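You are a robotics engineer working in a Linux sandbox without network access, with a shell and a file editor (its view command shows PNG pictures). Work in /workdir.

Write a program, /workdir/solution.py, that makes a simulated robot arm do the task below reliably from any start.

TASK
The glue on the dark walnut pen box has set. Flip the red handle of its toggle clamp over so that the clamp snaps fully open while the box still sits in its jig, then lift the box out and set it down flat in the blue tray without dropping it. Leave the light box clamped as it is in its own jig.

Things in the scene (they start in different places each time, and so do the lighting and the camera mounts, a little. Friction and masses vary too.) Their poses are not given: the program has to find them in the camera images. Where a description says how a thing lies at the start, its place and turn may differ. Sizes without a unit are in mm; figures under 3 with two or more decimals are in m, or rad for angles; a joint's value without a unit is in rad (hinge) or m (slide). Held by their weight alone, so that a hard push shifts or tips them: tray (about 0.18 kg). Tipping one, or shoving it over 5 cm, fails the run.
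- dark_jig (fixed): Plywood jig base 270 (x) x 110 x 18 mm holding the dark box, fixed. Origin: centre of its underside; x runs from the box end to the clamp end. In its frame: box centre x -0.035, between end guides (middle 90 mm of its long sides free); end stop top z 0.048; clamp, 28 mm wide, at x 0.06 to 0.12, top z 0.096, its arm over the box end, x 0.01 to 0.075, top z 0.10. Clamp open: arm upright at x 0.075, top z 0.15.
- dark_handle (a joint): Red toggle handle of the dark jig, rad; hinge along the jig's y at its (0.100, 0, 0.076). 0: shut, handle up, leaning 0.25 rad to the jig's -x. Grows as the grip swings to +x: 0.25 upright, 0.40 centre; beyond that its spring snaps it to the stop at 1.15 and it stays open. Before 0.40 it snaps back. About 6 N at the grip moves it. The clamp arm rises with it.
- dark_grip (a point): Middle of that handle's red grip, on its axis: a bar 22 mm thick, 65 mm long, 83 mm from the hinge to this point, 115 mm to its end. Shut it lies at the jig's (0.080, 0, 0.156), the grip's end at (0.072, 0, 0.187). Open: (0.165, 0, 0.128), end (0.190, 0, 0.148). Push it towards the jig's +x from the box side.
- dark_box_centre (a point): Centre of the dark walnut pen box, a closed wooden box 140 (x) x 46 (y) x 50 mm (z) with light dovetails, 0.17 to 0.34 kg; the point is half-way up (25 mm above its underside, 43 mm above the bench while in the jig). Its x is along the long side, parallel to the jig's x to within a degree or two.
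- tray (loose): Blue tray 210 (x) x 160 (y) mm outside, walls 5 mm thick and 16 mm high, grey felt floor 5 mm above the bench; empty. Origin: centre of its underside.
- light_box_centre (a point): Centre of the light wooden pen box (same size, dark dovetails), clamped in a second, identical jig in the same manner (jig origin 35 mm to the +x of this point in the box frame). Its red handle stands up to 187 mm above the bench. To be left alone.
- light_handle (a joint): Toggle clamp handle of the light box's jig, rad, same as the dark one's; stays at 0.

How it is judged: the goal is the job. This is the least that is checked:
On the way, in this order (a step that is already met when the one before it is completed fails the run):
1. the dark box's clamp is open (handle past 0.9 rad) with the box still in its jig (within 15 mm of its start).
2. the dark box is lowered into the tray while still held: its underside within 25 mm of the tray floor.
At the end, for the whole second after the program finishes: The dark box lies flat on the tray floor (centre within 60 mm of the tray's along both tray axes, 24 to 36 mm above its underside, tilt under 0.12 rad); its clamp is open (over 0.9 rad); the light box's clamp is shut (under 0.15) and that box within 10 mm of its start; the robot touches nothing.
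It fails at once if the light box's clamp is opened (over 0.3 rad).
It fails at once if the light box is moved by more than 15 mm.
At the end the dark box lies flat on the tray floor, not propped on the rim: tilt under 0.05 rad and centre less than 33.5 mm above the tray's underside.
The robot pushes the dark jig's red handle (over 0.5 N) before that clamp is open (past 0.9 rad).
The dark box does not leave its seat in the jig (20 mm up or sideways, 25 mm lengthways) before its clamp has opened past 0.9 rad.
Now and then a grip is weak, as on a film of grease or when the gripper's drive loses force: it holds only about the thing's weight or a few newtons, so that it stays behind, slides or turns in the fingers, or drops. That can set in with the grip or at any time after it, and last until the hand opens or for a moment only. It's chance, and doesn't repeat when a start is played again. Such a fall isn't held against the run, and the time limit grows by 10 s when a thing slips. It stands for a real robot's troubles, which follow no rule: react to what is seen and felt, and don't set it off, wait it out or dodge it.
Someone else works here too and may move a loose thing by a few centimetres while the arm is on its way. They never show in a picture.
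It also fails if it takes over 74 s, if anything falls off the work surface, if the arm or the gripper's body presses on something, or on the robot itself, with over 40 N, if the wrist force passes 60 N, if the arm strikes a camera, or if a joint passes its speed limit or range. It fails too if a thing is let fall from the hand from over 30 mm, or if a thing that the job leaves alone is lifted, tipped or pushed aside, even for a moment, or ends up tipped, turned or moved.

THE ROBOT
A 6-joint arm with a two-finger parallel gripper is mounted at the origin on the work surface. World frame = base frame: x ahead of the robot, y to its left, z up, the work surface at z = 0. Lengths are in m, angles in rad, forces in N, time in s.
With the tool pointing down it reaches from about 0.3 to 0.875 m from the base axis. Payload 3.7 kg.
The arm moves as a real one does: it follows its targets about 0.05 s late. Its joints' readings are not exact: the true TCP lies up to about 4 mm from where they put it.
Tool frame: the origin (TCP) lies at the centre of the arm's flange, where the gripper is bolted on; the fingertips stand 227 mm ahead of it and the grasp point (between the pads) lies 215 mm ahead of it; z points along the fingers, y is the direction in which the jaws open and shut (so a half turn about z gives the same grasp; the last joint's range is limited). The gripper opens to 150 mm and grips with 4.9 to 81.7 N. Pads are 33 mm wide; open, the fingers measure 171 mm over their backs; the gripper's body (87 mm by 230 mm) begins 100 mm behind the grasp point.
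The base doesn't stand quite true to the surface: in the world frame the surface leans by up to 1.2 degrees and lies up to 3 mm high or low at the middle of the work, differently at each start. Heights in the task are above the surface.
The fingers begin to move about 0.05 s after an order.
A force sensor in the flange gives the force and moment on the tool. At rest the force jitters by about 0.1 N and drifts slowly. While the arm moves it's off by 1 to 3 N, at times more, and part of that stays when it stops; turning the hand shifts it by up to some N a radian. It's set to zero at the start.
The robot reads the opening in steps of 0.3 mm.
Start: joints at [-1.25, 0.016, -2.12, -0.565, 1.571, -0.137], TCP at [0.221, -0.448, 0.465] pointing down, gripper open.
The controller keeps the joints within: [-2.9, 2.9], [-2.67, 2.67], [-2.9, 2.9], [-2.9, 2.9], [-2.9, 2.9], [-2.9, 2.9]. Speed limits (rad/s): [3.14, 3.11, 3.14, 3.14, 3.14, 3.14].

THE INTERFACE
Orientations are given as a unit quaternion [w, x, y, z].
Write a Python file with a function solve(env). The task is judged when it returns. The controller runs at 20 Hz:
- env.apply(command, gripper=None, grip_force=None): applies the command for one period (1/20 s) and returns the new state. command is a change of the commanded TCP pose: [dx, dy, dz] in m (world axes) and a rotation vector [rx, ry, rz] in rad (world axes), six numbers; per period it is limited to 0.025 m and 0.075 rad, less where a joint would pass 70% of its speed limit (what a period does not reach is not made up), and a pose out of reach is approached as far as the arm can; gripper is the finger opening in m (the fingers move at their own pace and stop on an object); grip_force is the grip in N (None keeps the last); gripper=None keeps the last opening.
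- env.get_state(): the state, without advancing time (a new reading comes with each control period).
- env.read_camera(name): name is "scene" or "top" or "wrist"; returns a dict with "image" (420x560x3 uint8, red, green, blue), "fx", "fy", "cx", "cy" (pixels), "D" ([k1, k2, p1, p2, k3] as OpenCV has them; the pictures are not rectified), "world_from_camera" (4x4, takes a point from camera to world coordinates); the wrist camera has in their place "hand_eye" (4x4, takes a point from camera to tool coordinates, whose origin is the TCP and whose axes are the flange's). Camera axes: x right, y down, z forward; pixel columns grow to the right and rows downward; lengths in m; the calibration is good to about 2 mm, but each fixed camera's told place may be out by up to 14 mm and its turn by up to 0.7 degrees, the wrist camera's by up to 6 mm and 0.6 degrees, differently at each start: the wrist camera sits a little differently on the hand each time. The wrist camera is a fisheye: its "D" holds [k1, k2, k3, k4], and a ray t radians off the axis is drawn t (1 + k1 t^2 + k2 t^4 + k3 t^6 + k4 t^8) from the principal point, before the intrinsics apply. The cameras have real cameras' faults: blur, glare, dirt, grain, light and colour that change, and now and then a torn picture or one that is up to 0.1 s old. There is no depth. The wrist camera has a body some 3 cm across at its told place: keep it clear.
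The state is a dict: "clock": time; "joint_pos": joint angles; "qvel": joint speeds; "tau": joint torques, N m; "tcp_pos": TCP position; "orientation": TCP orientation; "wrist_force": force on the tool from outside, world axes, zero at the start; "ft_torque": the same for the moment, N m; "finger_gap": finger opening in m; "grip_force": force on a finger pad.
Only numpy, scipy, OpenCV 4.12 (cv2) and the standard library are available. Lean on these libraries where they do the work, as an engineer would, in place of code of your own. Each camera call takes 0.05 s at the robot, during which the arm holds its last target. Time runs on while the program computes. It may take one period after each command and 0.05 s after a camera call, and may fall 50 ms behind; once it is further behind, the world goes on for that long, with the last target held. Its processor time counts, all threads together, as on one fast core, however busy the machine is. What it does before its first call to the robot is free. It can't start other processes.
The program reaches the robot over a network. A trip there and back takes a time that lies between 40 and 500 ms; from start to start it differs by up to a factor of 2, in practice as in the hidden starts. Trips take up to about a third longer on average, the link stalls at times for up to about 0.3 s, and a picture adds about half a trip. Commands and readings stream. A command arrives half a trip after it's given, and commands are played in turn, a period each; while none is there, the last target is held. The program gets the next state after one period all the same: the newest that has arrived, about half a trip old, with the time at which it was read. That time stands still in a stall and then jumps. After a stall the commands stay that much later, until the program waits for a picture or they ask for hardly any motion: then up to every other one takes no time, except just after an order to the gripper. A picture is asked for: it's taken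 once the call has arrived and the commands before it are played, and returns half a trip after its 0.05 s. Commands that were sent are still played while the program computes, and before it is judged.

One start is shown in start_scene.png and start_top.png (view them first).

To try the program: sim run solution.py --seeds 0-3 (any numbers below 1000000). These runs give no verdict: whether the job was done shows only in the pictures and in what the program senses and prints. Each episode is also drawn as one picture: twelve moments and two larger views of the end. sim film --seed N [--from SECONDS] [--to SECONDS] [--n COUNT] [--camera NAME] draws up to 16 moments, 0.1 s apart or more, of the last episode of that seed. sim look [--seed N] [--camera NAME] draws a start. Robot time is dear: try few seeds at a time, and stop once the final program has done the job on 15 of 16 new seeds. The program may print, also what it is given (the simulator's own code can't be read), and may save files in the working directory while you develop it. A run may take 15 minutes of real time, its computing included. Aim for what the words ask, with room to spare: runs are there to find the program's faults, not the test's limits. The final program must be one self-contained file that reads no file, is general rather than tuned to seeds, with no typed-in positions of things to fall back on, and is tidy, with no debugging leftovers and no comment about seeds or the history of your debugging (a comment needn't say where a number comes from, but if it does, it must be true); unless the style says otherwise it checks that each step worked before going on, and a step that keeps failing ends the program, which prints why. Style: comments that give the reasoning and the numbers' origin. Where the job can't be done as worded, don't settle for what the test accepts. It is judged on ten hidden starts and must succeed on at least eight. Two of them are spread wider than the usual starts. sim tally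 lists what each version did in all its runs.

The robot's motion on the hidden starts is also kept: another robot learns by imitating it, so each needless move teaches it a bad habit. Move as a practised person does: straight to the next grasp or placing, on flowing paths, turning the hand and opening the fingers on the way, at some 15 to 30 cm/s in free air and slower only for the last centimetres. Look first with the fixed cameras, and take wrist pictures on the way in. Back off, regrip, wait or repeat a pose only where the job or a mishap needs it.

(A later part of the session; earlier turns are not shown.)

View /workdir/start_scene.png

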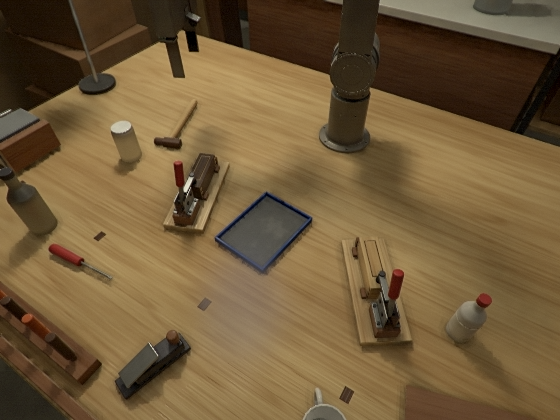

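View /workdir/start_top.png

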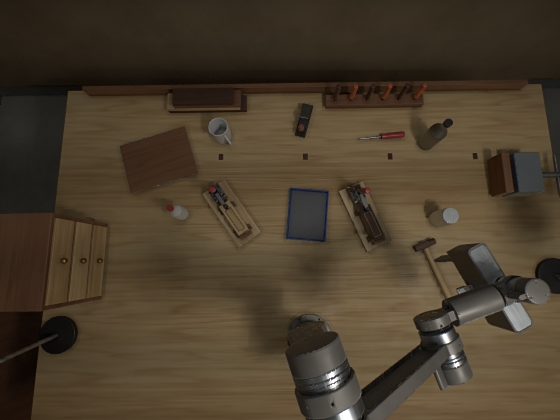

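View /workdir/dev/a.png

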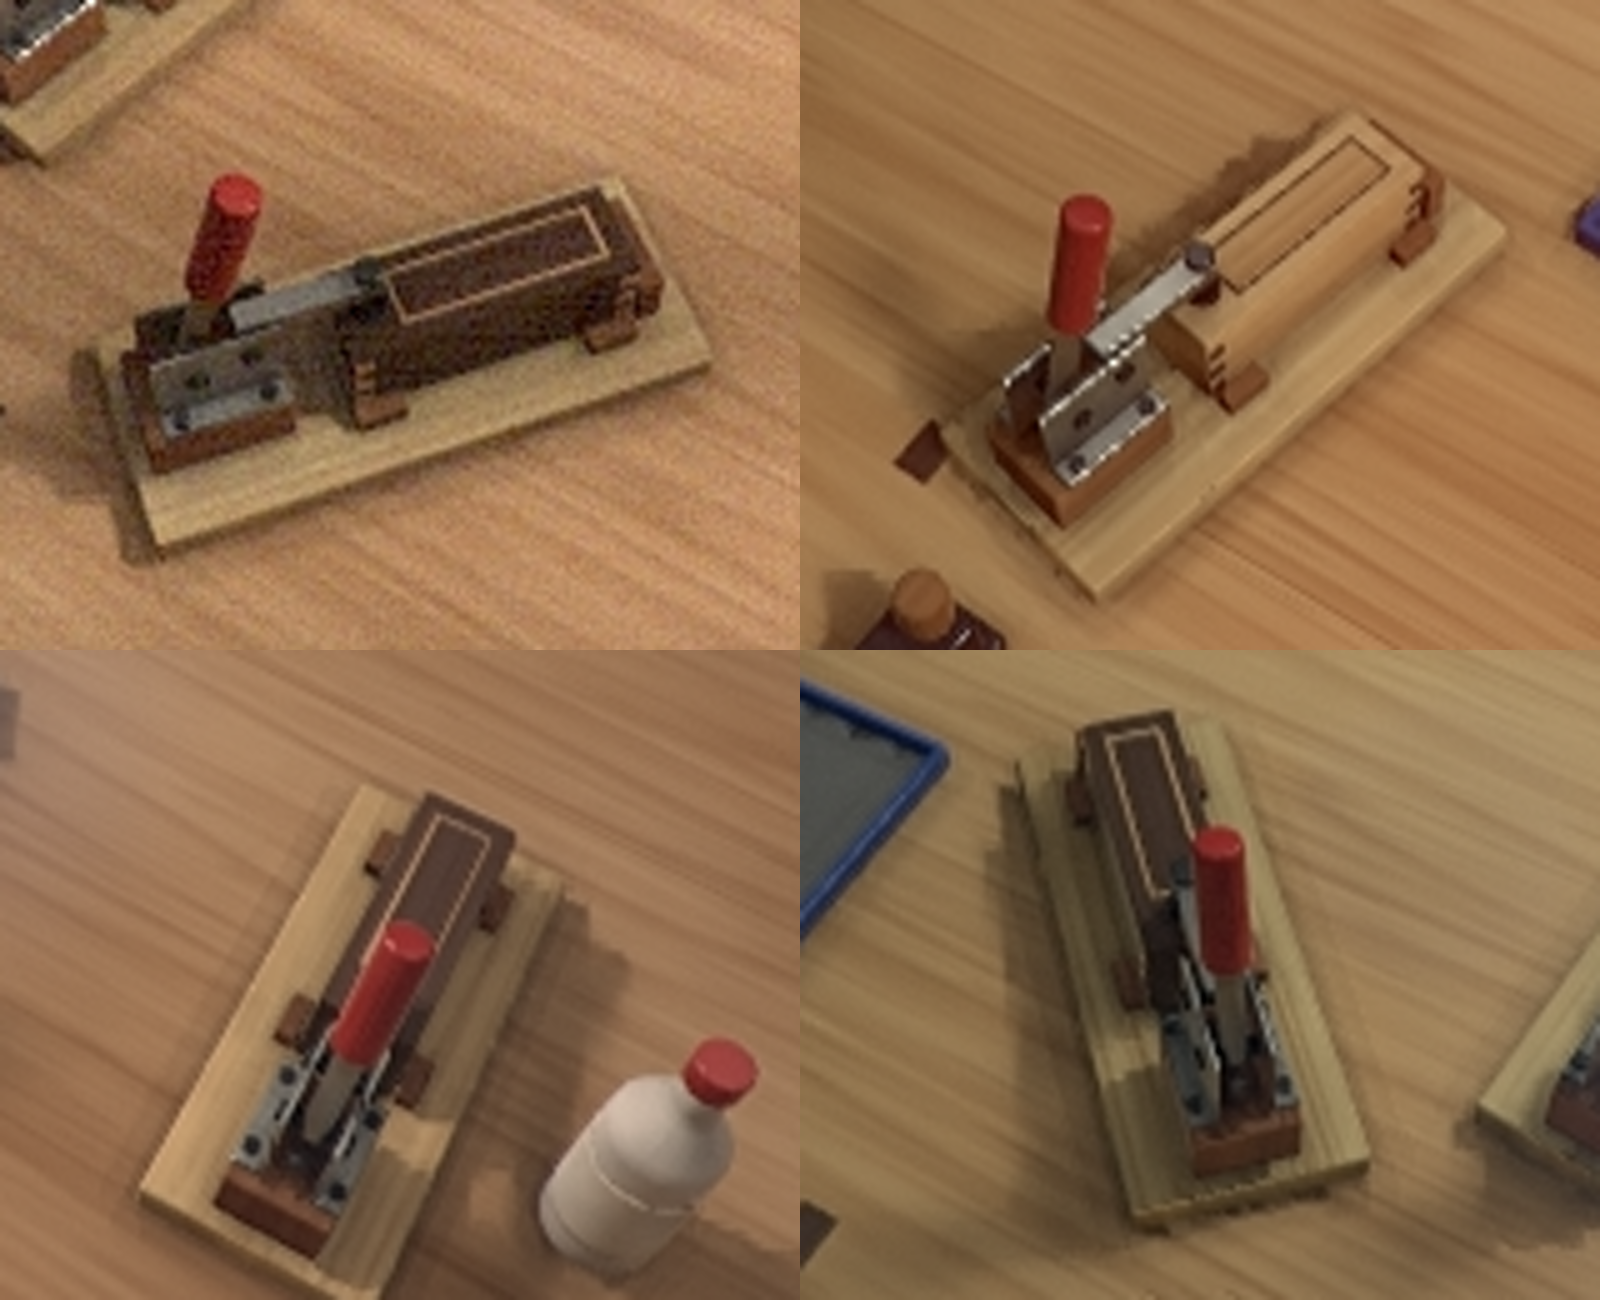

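```bash
cd /workdir; cat > dev/m.py <<'E'
import cv2,pickle,numpy as np
d=pickle.load(open('dev/start11.pkl','rb'));c=d['scene']
K=np.array([[c['fx'],0,c['cx']],[0,c['fy'],c['cy']],[0,0,1]]);T=np.array(c['world_from_camera'])
def bp(u,v,z):
    p=cv2.undistortPoints(np.array([[[330+u/5-.4,205+(v-650)/5-.4]]]),K,np.array(c['D']))[0,0]
    r=T[:3,:3]@[*p,1];return T[:3,3]+r*(z-T[2,3])/r[2]
a,b,e=bp(360,785,.018),bp(565,880,.018),bp(140,1190,.018)
print(a,b,e,bp(408,940,.187),(b+e)/2,np.arctan2(*(e-a)[1::-1]),np.linalg.norm(e-a),np.linalg.norm(b-a)); print(bp(722,1062,.14),bp(722,1062,.16),bp(605,1215,0))
E
python3 dev/m.py
```

```text
[0.31692227 0.29131365 0.018     ] [0.31345247 0.39921176 0.018     ] [0.57713561 0.30294051 0.018     ] [0.51093753 0.3555503  0.187     ] [0.44529404 0.35107613 0.018     ] 0.04465232843578602 0.26047296140433274 0.1079538899970379
[0.45983198 0.47711811 0.14      ] [0.47467667 0.47420137 0.16      ] [0.46141663 0.47826522 0.        ]
```

```bash
cd /workdir; cat > dev/ex1.py <<'E'
import numpy as np, pickle
from scipy.spatial.transform import Rotation as Rot
def solve(env):
    s=env.get_state(); P=s['tcp_pos'].copy(); R=Rot.from_quat(s['orientation'],scalar_first=True)
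    log=[];pics=[]
    def go(p,yaw,T,g=None):
        nonlocal P,R
        R1=Rot.from_euler('z',yaw)*Rot.from_euler('x',np.pi); rv=(R1*R.inv()).as_rotvec(); d=np.array(p)+[0,0,.227]-P
        n=int(T*20); t=np.linspace(0,1,n+1); u=np.diff(t**3*(10-15*t+6*t*t))
        for k in u:
            P=P+d*k; s=env.apply([*(d*k),*(rv*k)],gripper=g); log.append((P.copy(),s))
        R=R1
    def pic(*ns):
        for _ in range(3): log.append((P.copy(),env.apply(np.zeros(6))))
        for n in ns:
            c=env.read_camera(n); pics.append((n,c,env.get_state()))
    pic('wrist','scene','top')
    go([.40,.35,.25],.04,4.5,.008); pic('wrist','scene','top')
    go([.42,.351,.18],.04,1,.008); pic('wrist')
    go([.41,.351,.11],.04,1,.085); pic('wrist','scene')
    go([.33,.351,.11],.04,1,.15); pic('wrist')
    go([.40,.25,.12],1.57,2,.15); pic('wrist','scene')
    go([.52,-.16,.15],0,2.5,.046); pic('wrist','scene')
    pickle.dump((log,pics),open('dev/ex1.pkl','wb'))
E
sim run dev/ex1.py --seeds 11; python3 -c "
import cv2,pickle,numpy as np
log,pics=pickle.load(open('dev/ex1.pkl','rb'))
ims=[c['image'][...,::-1] for n,c,s in pics][3:]
ims+=[ims[0]*0]*(12-len(ims))
cv2.imwrite('dev/a.png',np.vstack([np.hstack(ims[k:k+4]) for k in range(0,12,4)]))
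np.set_printoptions(precision=4,suppress=True,linewidth=200)
for P,s in log[:160:2]: print(round(s['clock'],3),P,s['tcp_pos']-P,s['finger_gap'],s['wrist_force'].round(1),s['joint_pos'].round(2))
"
```

View /workdir/dev/a.png

```text
seed 11: ran (17.21 s)
  peaks (forces smoothed over 0.04 s; joint_speed as a share of its limit): {'wrist_N': 0.72, 'joint_speed': 0.53}
seed 11 drawn, picture: /workdir/pics/film_19_11.png
1 run
0.0 [ 0.221  -0.4483  0.4648] [0. 0. 0.] 0.15006 [0. 0. 0.] [-1.25  0.02 -2.12 -0.56  1.57 -0.14]
0.1 [ 0.221  -0.4483  0.4648] [-0.      0.      0.0001] 0.15006 [ 0.1  0.1 -0.1] [-1.25  0.02 -2.12 -0.56  1.57 -0.14]
0.8 [ 0.221  -0.4482  0.4648] [-0.     -0.0001  0.0001] 0.15006 [-0.  -0.   0.1] [-1.25  0.02 -2.12 -0.56  1.57 -0.14]
0.9 [ 0.2211 -0.4477  0.4648] [-0.0002 -0.0006  0.0001] 0.146095 [0.2 0.1 0.3] [-1.25  0.02 -2.12 -0.56  1.57 -0.14]
1.0 [ 0.2214 -0.4462  0.4648] [-0.0005 -0.002   0.0003] 0.130845 [ 0.1 -0.1  0.3] [-1.25  0.02 -2.12 -0.56  1.57 -0.14]
1.1 [ 0.222  -0.4434  0.4649] [-0.0011 -0.004   0.0005] 0.11345999999999999 [-0.7  0.3  0.3] [-1.25  0.01 -2.12 -0.56  1.57 -0.14]
1.2 [ 0.223  -0.4391  0.4649] [-0.0016 -0.0063  0.0005] 0.09577 [ 0.2 -0.1  0.5] [-1.25  0.01 -2.13 -0.56  1.57 -0.14]
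1.3 [ 0.2244 -0.433   0.465 ] [-0.0021 -0.0089  0.0004] 0.07808 [ 0.3 -0.1  0.4] [-1.24  0.   -2.13 -0.56  1.57 -0.14]
1.4 [ 0.2262 -0.4248  0.4651] [-0.0026 -0.0117  0.0004] 0.06039 [ 0.2 -1.4  0.1] [-1.24 -0.01 -2.14 -0.56  1.57 -0.14]
1.5 [ 0.2285 -0.4146  0.4653] [-0.0033 -0.0149  0.0005] 0.042699999999999995 [ 0.9 -1.1  0.5] [-1.23 -0.02 -2.16 -0.56  1.57 -0.14]
1.6 [ 0.2313 -0.4021  0.4655] [-0.004  -0.0182  0.0006] 0.025009999999999998 [-1.  -1.1  1. ] [-1.22 -0.04 -2.17 -0.56  1.57 -0.15]
1.7 [ 0.2346 -0.3873  0.4657] [-0.0047 -0.0215  0.0004] 0.010674999999999999 [-1.  -1.4 -0.3] [-1.2  -0.06 -2.19 -0.56  1.57 -0.15]
1.8 [ 0.2385 -0.3703  0.466 ] [-0.0055 -0.0248  0.0003] 0.008235 [-0.2 -1.7  0.5] [-1.19 -0.09 -2.22 -0.56  1.57 -0.15]
1.9 [ 0.2428 -0.351   0.4663] [-0.0063 -0.0282  0.0002] 0.00793 [ 0.7 -1.3 -0.1] [-1.17 -0.12 -2.24 -0.55  1.57 -0.15]
2.0 [ 0.2476 -0.3296  0.4666] [-0.007  -0.0315  0.0001] 0.00793 [ 0.2 -1.   0.6] [-1.14 -0.15 -2.27 -0.54  1.57 -0.15]
2.1 [ 0.2528 -0.3061  0.467 ] [-0.0078 -0.0346  0.    ] 0.00793 [ 0.6 -0.8  1.9] [-1.11 -0.19 -2.3  -0.53  1.57 -0.15]
2.2 [ 0.2585 -0.2808  0.4673] [-0.0085 -0.0376 -0.    ] 0.00793 [ 0.9 -1.2 -0.8] [-1.07 -0.24 -2.33 -0.52  1.57 -0.15]
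2.3 [ 0.2646 -0.2536  0.4678] [-0.0092 -0.0403 -0.0001] 0.00793 [ 0.3 -2.4  1.1] [-1.03 -0.28 -2.35 -0.5   1.57 -0.14]
2.4 [ 0.271  -0.2249  0.4682] [-0.0098 -0.0428 -0.0001] 0.00793 [ 1.2 -1.8  0.3] [-0.98 -0.33 -2.38 -0.48  1.57 -0.13]
2.5 [ 0.2778 -0.1949  0.4687] [-0.0104 -0.0449 -0.0001] 0.00793 [ 0.5 -1.1  1.1] [-0.92 -0.38 -2.4  -0.45  1.57 -0.11]
2.6 [ 0.2848 -0.1637  0.4691] [-0.0109 -0.0467 -0.    ] 0.00793 [-0.1 -0.5  1.1] [-0.85 -0.43 -2.42 -0.42  1.57 -0.08]
2.7 [ 0.292  -0.1316  0.4696] [-0.0114 -0.0482  0.    ] 0.00793 [ 1.1 -0.8  0.5] [-0.78 -0.47 -2.44 -0.4   1.57 -0.05]
2.8 [ 0.2993 -0.0989  0.4701] [-0.0117 -0.0493  0.0002] 0.00793 [ 3.3 -2.6  1.1] [-0.69 -0.5  -2.45 -0.37  1.57 -0.01]
2.9 [ 0.3067 -0.0658  0.4706] [-0.012  -0.0499  0.0003] 0.00793 [ 1.1 -0.3  1. ] [-0.59 -0.53 -2.45 -0.36  1.57  0.04]
3.0 [ 0.3142 -0.0325  0.4711] [-0.0122 -0.0502  0.0004] 0.00793 [1.4 0.1 0.3] [-0.49 -0.54 -2.46 -0.35  1.57  0.1 ]
3.1 [0.3216 0.0006 0.4717] [-0.0125 -0.05   -0.    ] 0.00793 [ 1.7 -1.6  1.5] [-0.38 -0.54 -2.46 -0.34  1.57  0.16]
3.2 [0.329  0.0333 0.4722] [-0.013  -0.0494 -0.0004] 0.00793 [ 0.8 -1.4  0.4] [-0.27 -0.53 -2.45 -0.35  1.57  0.22]
3.3 [0.3362 0.0654 0.4726] [-0.0129 -0.0486 -0.0002] 0.00793 [ 1.1 -0.7 -0.5] [-0.16 -0.51 -2.44 -0.37  1.57  0.28]
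3.4 [0.3432 0.0966 0.4731] [-0.0126 -0.0474 -0.0002] 0.00793 [ 1.7  0.4 -0.2] [-0.06 -0.47 -2.43 -0.39  1.57  0.33]
3.5 [0.3499 0.1266 0.4736] [-0.0123 -0.0458 -0.0002] 0.00793 [ 1.1 -0.7  0.9] [ 0.04 -0.43 -2.41 -0.41  1.57  0.38]
3.6 [0.3563 0.1553 0.474 ] [-0.0118 -0.0439 -0.0003] 0.00793 [ 1.5 -0.9  0.6] [ 0.12 -0.38 -2.38 -0.43  1.57  0.43]
3.7 [0.3624 0.1825 0.4744] [-0.0113 -0.0417 -0.0003] 0.00793 [0.9 1.5 0.5] [ 0.2  -0.33 -2.36 -0.46  1.57  0.46]
3.8 [0.3681 0.2078 0.4748] [-0.0107 -0.0392 -0.0002] 0.00793 [ 1.5  0.4 -0.7] [ 0.27 -0.28 -2.32 -0.48  1.57  0.49]
3.9 [0.3734 0.2313 0.4752] [-0.01   -0.0364 -0.0002] 0.00793 [ 2.1  0.3 -1.1] [ 0.33 -0.23 -2.29 -0.49  1.57  0.51]
4.0 [0.3782 0.2527 0.4755] [-0.0093 -0.0334 -0.0001] 0.00793 [2.8 0.8 0.7] [ 0.38 -0.18 -2.26 -0.51  1.57  0.52]
4.1 [0.3825 0.272  0.4758] [-0.0085 -0.0302 -0.    ] 0.00793 [ 2.2 -0.6 -0. ] [ 0.42 -0.14 -2.22 -0.51  1.57  0.53]
4.2 [0.3863 0.289  0.4761] [-0.0077 -0.0269  0.0001] 0.00793 [ 1.1  1.  -0.8] [ 0.46 -0.1  -2.19 -0.52  1.57  0.54]
4.3 [0.3896 0.3038 0.4763] [-0.0069 -0.0235  0.0002] 0.00793 [ 2.   0.3 -1.6] [ 0.49 -0.06 -2.16 -0.52  1.57  0.55]
4.4 [0.3924 0.3163 0.4765] [-0.0061 -0.0201  0.0003] 0.00793 [2.3 1.1 0.3] [ 0.51 -0.03 -2.13 -0.52  1.57  0.55]
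4.5 [0.3947 0.3265 0.4766] [-0.0049 -0.0166  0.0005] 0.00793 [1.9 0.2 0.4] [ 0.53 -0.01 -2.1  -0.52  1.57  0.55]
4.6 [0.3966 0.3347 0.4768] [-0.0035 -0.0133  0.0006] 0.00793 [1.3 1.  0.6] [ 0.55  0.02 -2.08 -0.52  1.57  0.55]
4.7 [0.3979 0.3408 0.4769] [-0.0025 -0.0102  0.0007] 0.00793 [ 2.8  0.6 -0.1] [ 0.56  0.04 -2.06 -0.52  1.57  0.55]
4.8 [0.3989 0.3451 0.4769] [-0.0016 -0.0074  0.0008] 0.00793 [2.3 1.3 0.6] [ 0.57  0.05 -2.04 -0.52  1.57  0.55]
4.9 [0.3995 0.3479 0.477 ] [-0.001  -0.0049  0.0007] 0.00793 [1.9 1.1 0.1] [ 0.58  0.06 -2.03 -0.52  1.57  0.55]
5.0 [0.3999 0.3493 0.477 ] [-0.0006 -0.0029  0.0007] 0.00793 [ 2.  -0.4  0.2] [ 0.59  0.07 -2.02 -0.52  1.57  0.55]
5.1 [0.4    0.3499 0.477 ] [-0.0002 -0.0014  0.0007] 0.00793 [1.4 0.1 0.5] [ 0.59  0.07 -2.02 -0.52  1.57  0.55]
5.2 [0.4   0.35  0.477] [-0.     -0.0006  0.0007] 0.00793 [2.  0.2 0.4] [ 0.59  0.07 -2.02 -0.52  1.57  0.55]
5.3 [0.4   0.35  0.477] [ 0.     -0.0003  0.0007] 0.00793 [2.1 0.3 0.2] [ 0.59  0.07 -2.02 -0.52  1.57  0.55]
6.017 [0.4    0.35   0.4769] [ 0.     -0.0002  0.0007] 0.00793 [ 2.4 -0.2  0.3] [ 0.59  0.07 -2.02 -0.52  1.57  0.55]
6.117 [0.4005 0.35   0.4751] [-0.0005 -0.0002  0.0025] 0.00793 [ 2.3 -0.3  0.4] [ 0.59  0.07 -2.02 -0.52  1.57  0.55]
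6.217 [0.4021 0.3501 0.4698] [-0.0018 -0.0001  0.0074] 0.00793 [ 2.1 -0.   0.9] [ 0.59  0.07 -2.02 -0.52  1.57  0.55]
6.317 [0.4047 0.3502 0.4605] [-0.0036  0.0003  0.014 ] 0.00793 [1.6 0.4 1. ] [ 0.59  0.08 -2.02 -0.53  1.57  0.55]
6.417 [0.4081 0.3504 0.4485] [-0.0051  0.0002  0.0181] 0.00793 [2.3 1.4 0.9] [ 0.59  0.1  -2.03 -0.56  1.57  0.55]
6.517 [0.4119 0.3506 0.4355] [-0.0056  0.0001  0.0195] 0.00793 [1.9 1.1 0.9] [ 0.58  0.12 -2.05 -0.6   1.57  0.54]
6.617 [0.4153 0.3508 0.4235] [-0.0054  0.0001  0.0181] 0.00793 [1.9 2.1 0.8] [ 0.58  0.14 -2.06 -0.64  1.57  0.54]
6.717 [0.4179 0.3509 0.4142] [-0.0043  0.0001  0.014 ] 0.00793 [ 2.7  0.9 -0.7] [ 0.58  0.17 -2.08 -0.68  1.57  0.54]
6.817 [0.4195 0.351  0.4089] [-0.0028  0.0001  0.0081] 0.00793 [ 2.4  2.7 -0.7] [ 0.57  0.2  -2.09 -0.71  1.57  0.53]
6.917 [0.42   0.351  0.4071] [-0.0013  0.0001  0.0029] 0.00793 [3.1 0.8 0.8] [ 0.57  0.21 -2.1  -0.74  1.57  0.53]
7.017 [0.42  0.351 0.407] [-0.0002  0.0001  0.0003] 0.00793 [1.5 0.8 0.6] [ 0.57  0.22 -2.1  -0.75  1.57  0.53]
7.117 [0.42  0.351 0.407] [0.0001 0.     0.0002] 0.00793 [1.9 1.  0.8] [ 0.57  0.22 -2.1  -0.75  1.57  0.53]
7.425 [0.4199 0.351  0.4064] [ 0.0002 -0.0001  0.001 ] 0.00793 [1.6 0.9 1. ] [ 0.57  0.22 -2.1  -0.75  1.57  0.53]
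7.525 [0.4194 0.351  0.4029] [ 0.0007 -0.0001  0.0046] 0.011895 [1.8 0.7 0.8] [ 0.57  0.22 -2.1  -0.75  1.57  0.53]
7.625 [0.4184 0.351  0.3956] [ 0.0014 -0.0003  0.0116] 0.027145 [1.7 0.2 1.5] [ 0.57  0.22 -2.1  -0.76  1.57  0.53]
7.725 [0.4168 0.351  0.3848] [ 0.0025 -0.0006  0.0178] 0.04453 [2.3 0.4 1.1] [ 0.57  0.23 -2.11 -0.78  1.57  0.53]
7.825 [0.415 0.351 0.372] [ 0.0031 -0.0008  0.0207] 0.06222 [3.2 0.7 0.9] [ 0.57  0.25 -2.13 -0.81  1.57  0.53]
7.925 [0.4132 0.351  0.3592] [ 0.0032 -0.0009  0.0209] 0.0793 [1.5 0.9 1.2] [ 0.57  0.27 -2.15 -0.85  1.57  0.53]
8.025 [0.4116 0.351  0.3484] [ 0.0028 -0.0009  0.0181] 0.08417999999999999 [1.9 0.3 0.6] [ 0.58  0.3  -2.17 -0.9   1.57  0.54]
8.125 [0.4106 0.351  0.3411] [ 0.0021 -0.001   0.0128] 0.08478999999999999 [2.5 0.  0. ] [ 0.58  0.32 -2.19 -0.94  1.57  0.54]
8.225 [0.4101 0.351  0.3376] [ 0.0012 -0.001   0.0064] 0.08509499999999999 [2.3 0.2 0.5] [ 0.58  0.35 -2.2  -0.98  1.57  0.54]
8.325 [0.41  0.351 0.337] [ 0.0005 -0.0008  0.0014] 0.08509499999999999 [ 2.6 -0.1 -0.2] [ 0.58  0.36 -2.21 -1.    1.57  0.54]
8.425 [0.41  0.351 0.337] [ 0.0002 -0.0005  0.0001] 0.08509499999999999 [1.6 0.6 0.2] [ 0.58  0.36 -2.21 -1.01  1.57  0.54]
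8.933 [0.4099 0.351  0.337 ] [ 0.0001 -0.0002  0.0005] 0.08509499999999999 [1.7 0.2 0.3] [ 0.58  0.36 -2.21 -1.01  1.57  0.54]
9.033 [0.4079 0.351  0.337 ] [ 0.0021 -0.0002  0.0005] 0.08509499999999999 [1.6 0.2 0.3] [ 0.58  0.36 -2.21 -1.01  1.57  0.54]
9.133 [0.4017 0.351  0.337 ] [ 0.0078 -0.      0.0009] 0.096075 [ 2.2 -0.1  0.5] [ 0.58  0.36 -2.21 -1.01  1.57  0.54]
9.233 [0.3912 0.351  0.337 ] [ 0.0144 -0.      0.001 ] 0.11284999999999999 [3.5 0.4 0.6] [ 0.59  0.36 -2.22 -1.01  1.57  0.55]
9.333 [0.3775 0.351  0.337 ] [ 0.0192 -0.0002  0.0007] 0.13054 [3.1 1.3 0.3] [ 0.6   0.35 -2.24 -1.02  1.57  0.56]
9.433 [0.3625 0.351  0.337 ] [ 0.0211 -0.0002  0.0006] 0.146095 [2.5 1.5 0.1] [ 0.61  0.33 -2.27 -1.03  1.57  0.57]
9.533 [0.3488 0.351  0.337 ] [ 0.0202 -0.0003  0.0006] 0.14945 [ 2.6  1.2 -0.7] [ 0.63  0.31 -2.3  -1.05  1.57  0.59]
9.633 [0.3383 0.351  0.337 ] [ 0.0169 -0.0002  0.0008] 0.15006 [2.5 1.1 0.4] [ 0.64  0.3  -2.33 -1.06  1.57  0.6 ]
9.733 [0.3321 0.351  0.337 ] [ 0.0104 -0.0002  0.0007] 0.15006 [1.7 1.5 0.9] [ 0.66  0.28 -2.36 -1.07  1.57  0.62]
```

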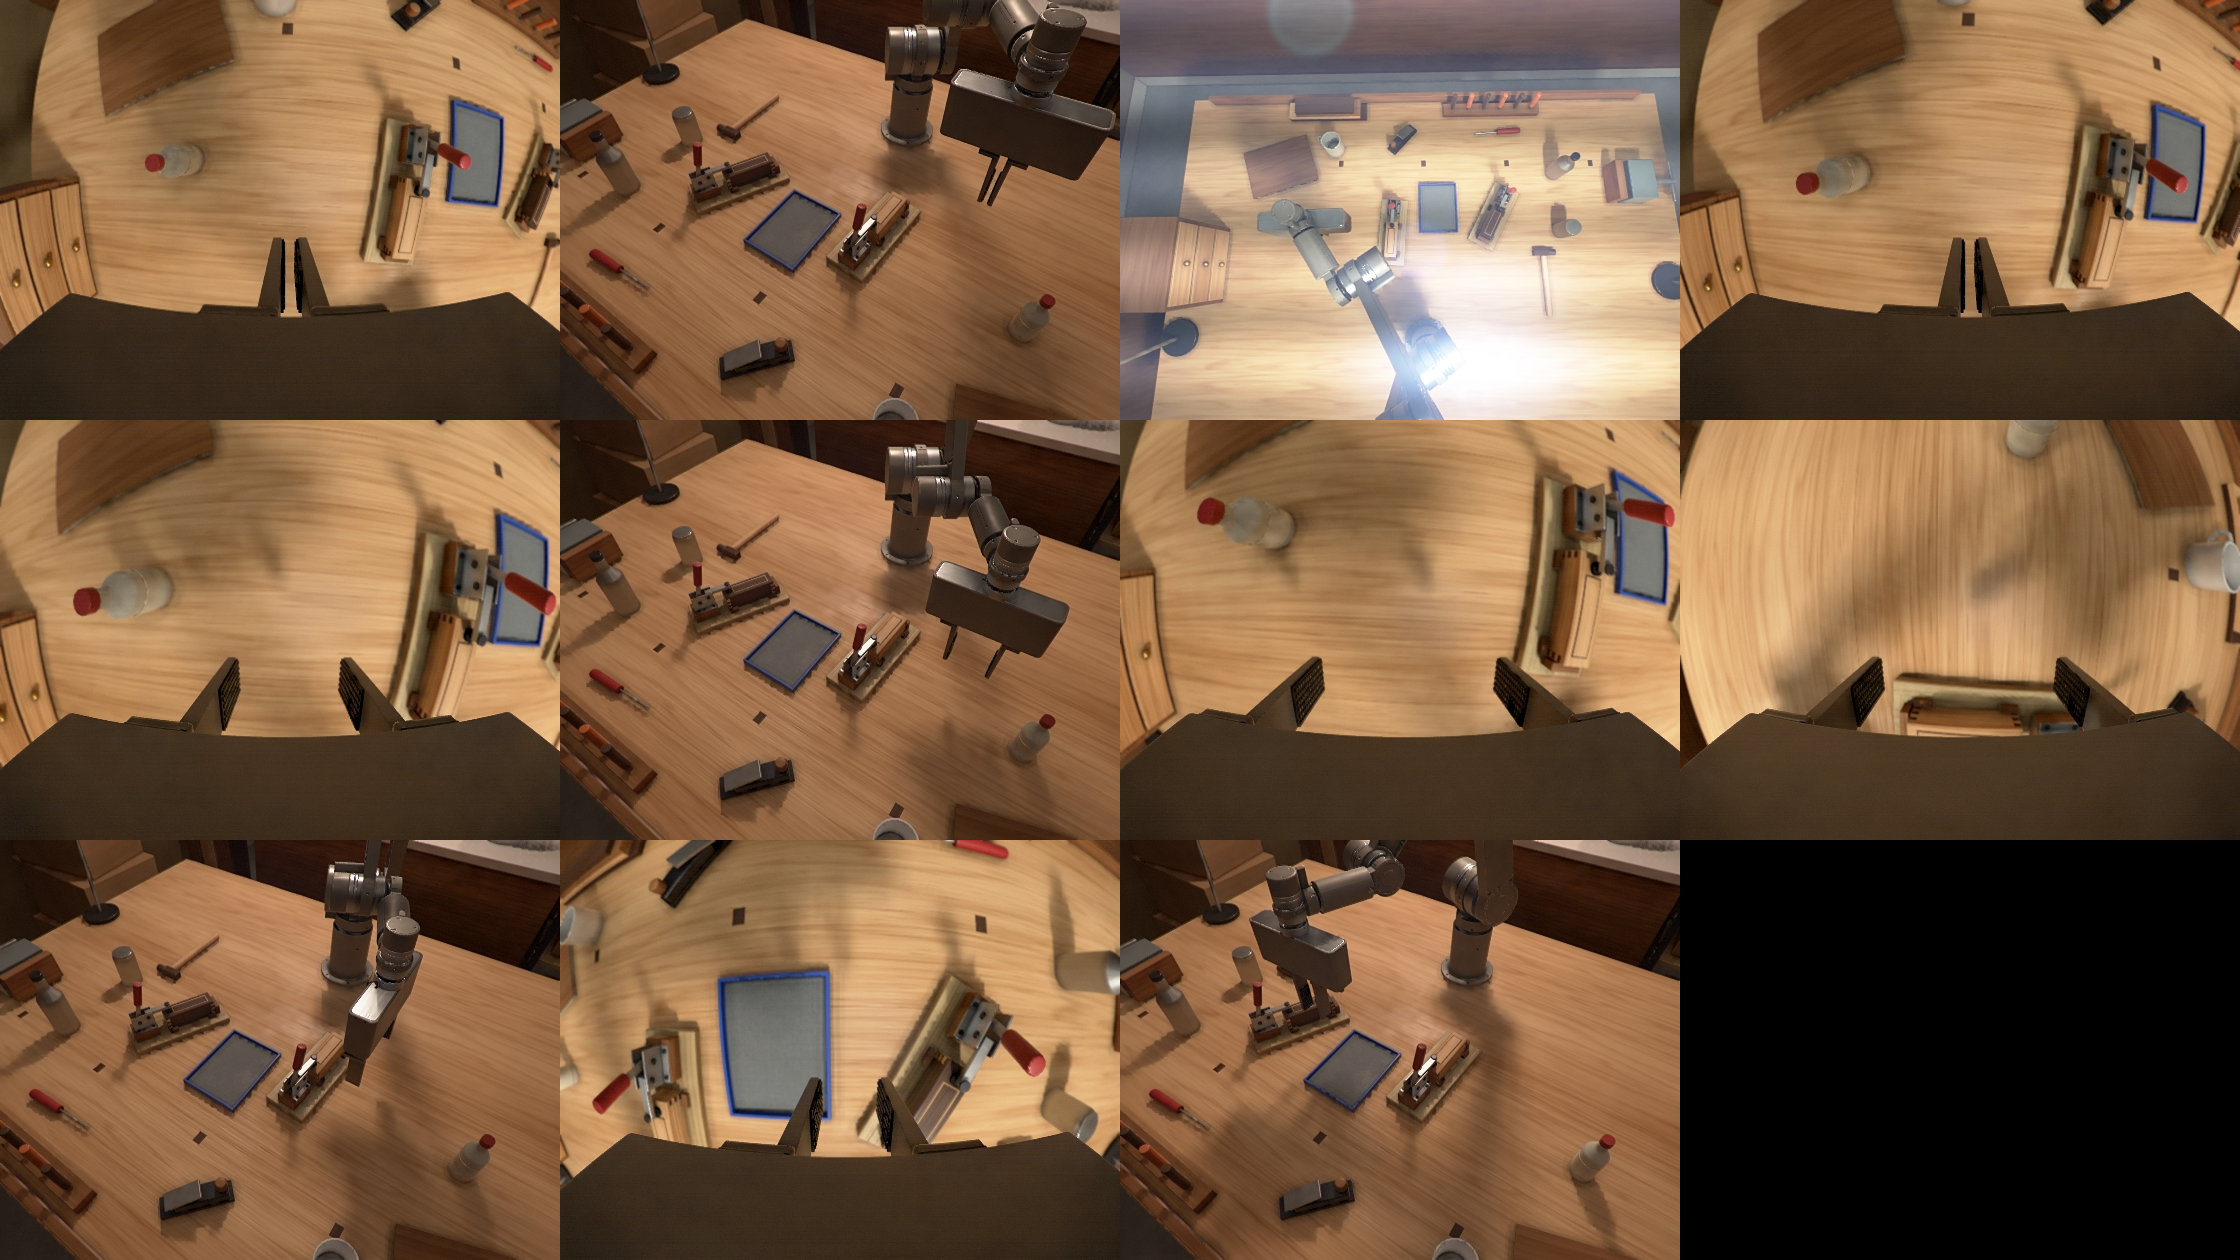

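```bash
cd /workdir; python3 -c "
import cv2,pickle,numpy as np
log,pics=pickle.load(open('dev/ex1.pkl','rb'))
I=lambda i:pics[i][1]['image'][...,::-1]
z=lambda im,x,y,w=200,h=260: cv2.resize(im[y:y+h,x:x+w],None,fx=4,fy=4,interpolation=cv2.INTER_CUBIC)
cv2.imwrite('dev/a.png',np.hstack([z(I(7),360,90),z(I(12),290,90)]))
ims=[pickle.load(open(f'dev/start{i}.pkl','rb'))['wrist']['image'][200:340,100:460,::-1] for i in range(18)]
cv2.imwrite('dev/b.png',cv2.resize(np.vstack([np.hstack(ims[k:k+3]) for k in range(0,18,3)]),None,fx=1.6,fy=1.6))
"
```

View /workdir/dev/a.png

View /workdir/dev/b.png

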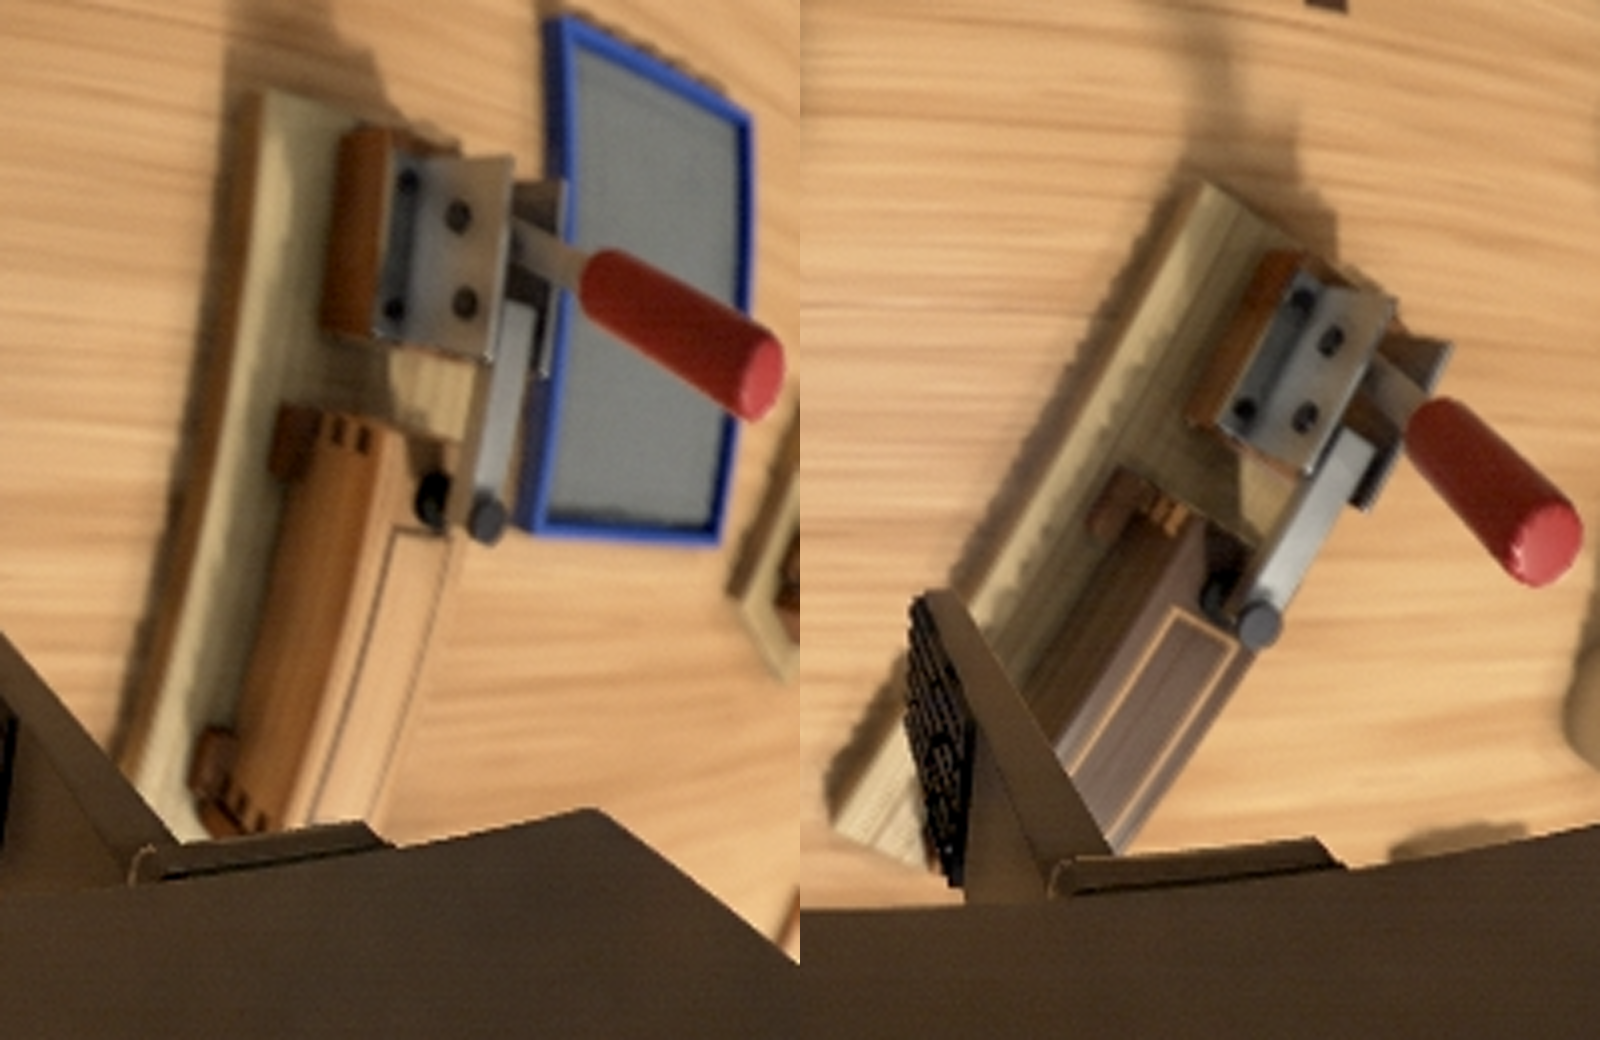

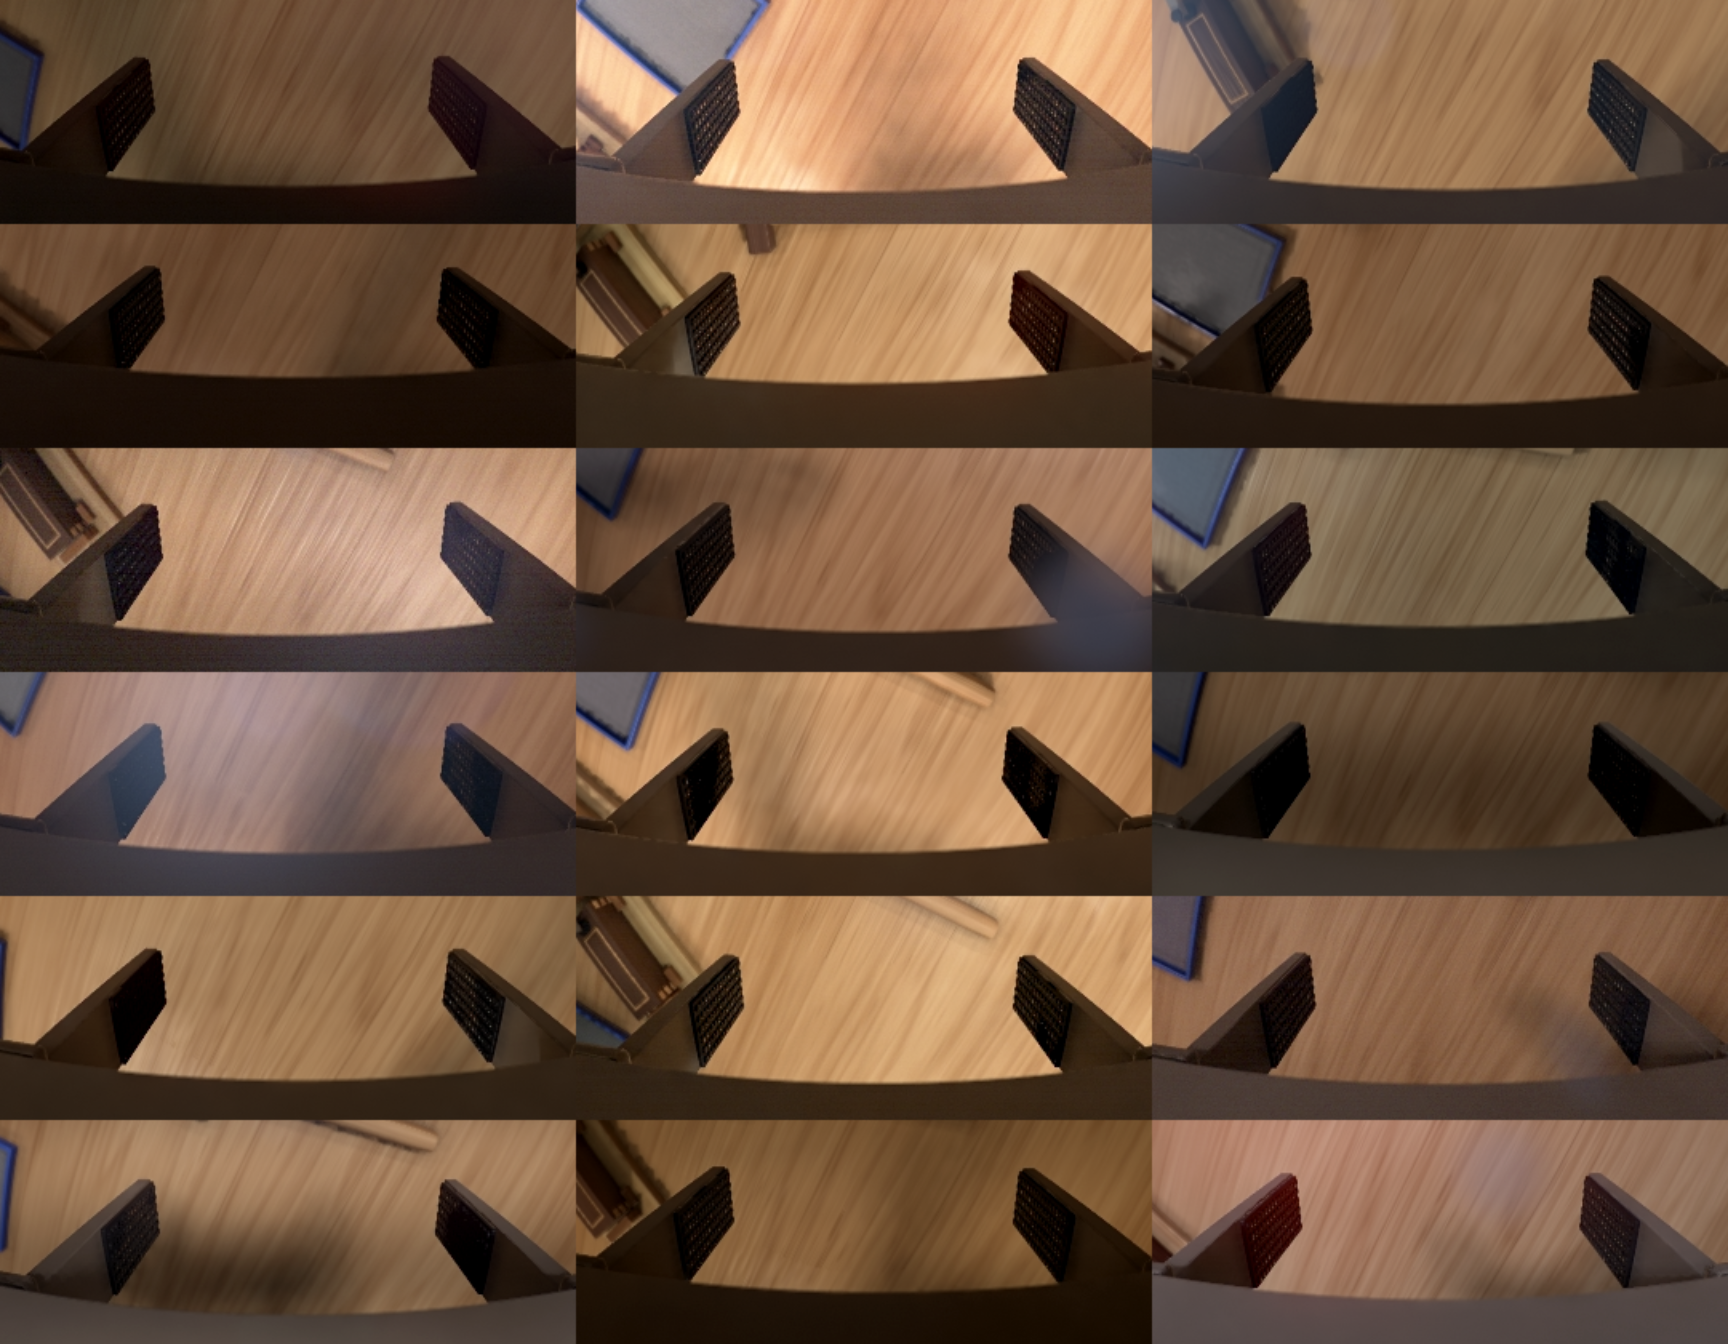

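```bash
cd /workdir; cat > dev/geo.py <<'E'
import cv2,pickle,numpy as np
from scipy.spatial.transform import Rotation as Rot
from scipy.optimize import least_squares
np.set_printoptions(precision=4,suppress=True,linewidth=200)
log,pics=pickle.load(open('dev/ex1.pkl','rb'))
def rays(c,uv):
    K=np.array([[c['fx'],0,c['cx']],[0,c['fy'],c['cy']],[0,0,1]])
    p=cv2.fisheye.undistortPoints(np.array(uv,float)[None],K,np.array(c['D']))[0]
    return np.c_[p,np.ones(len(p))]
# pad corners from median of aligned starts
ims=[pickle.load(open(f'dev/start{i}.pkl','rb'))['wrist']['image'] for i in range(18)]
G=[np.log(cv2.GaussianBlur(cv2.cvtColor(i,cv2.COLOR_RGB2GRAY).astype(np.float32),(0,0),.7)+8) for i in ims]
for side,(x0,x1) in enumerate([(150,225),(350,420)]):
    t=G[11][228:305,x0:x1]; sh=[]
    for g in G:
        r=cv2.matchTemplate(g[213:320,x0-15:x1+15],t,cv2.TM_CCOEFF_NORMED); sh.append(np.array(cv2.minMaxLoc(r)[3])-15)
    sh=np.array(sh,float); print(sh.T, sh.mean(0)); sh-=sh.mean(0)
    A=np.median([cv2.warpAffine(i,np.float32([[1,0,-s[0]],[0,1,-s[1]]]),(560,420)) for i,s in zip(ims,sh)],0).astype(np.uint8)
    cv2.imwrite(f'dev/pad{side}.png',A[...,::-1])
A=np.hstack([cv2.imread('dev/pad0.png')[:,:280],cv2.imread('dev/pad1.png')[:,280:]]);cv2.imwrite('dev/padavg.png',A)
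Z=lambda x:cv2.resize(A[225:325,x:x+100],None,fx=8,fy=8,interpolation=cv2.INTER_CUBIC)
cv2.imwrite('dev/a.png',cv2.convertScaleAbs(np.hstack([Z(115),Z(360)]),alpha=1.5))
E
python3 dev/geo.py
```

View /workdir/dev/a.png

```text
[[-2.  4.  5.  5.  5.  1.  3.  0.  0.  5.  0.  0.  6.  7.  3.  1.  0. -6.]
 [ 3.  5.  4. -9. -6.  1.  3.  2.  2.  1.  2.  0.  0.  3.  5.  7. -4.  1.]] [2.0556 1.1111]
[[-5.  1. -1.  0. -3.  0.  3. -3. -2.  3. -7.  0.  3.  0.  0. -1.  1. -6.]
 [ 3.  3.  4. -8. -6.  0.  1.  1.  1.  1.  2.  0.  0.  5.  3.  7. -2.  2.]] [-0.9444  0.9444]
```

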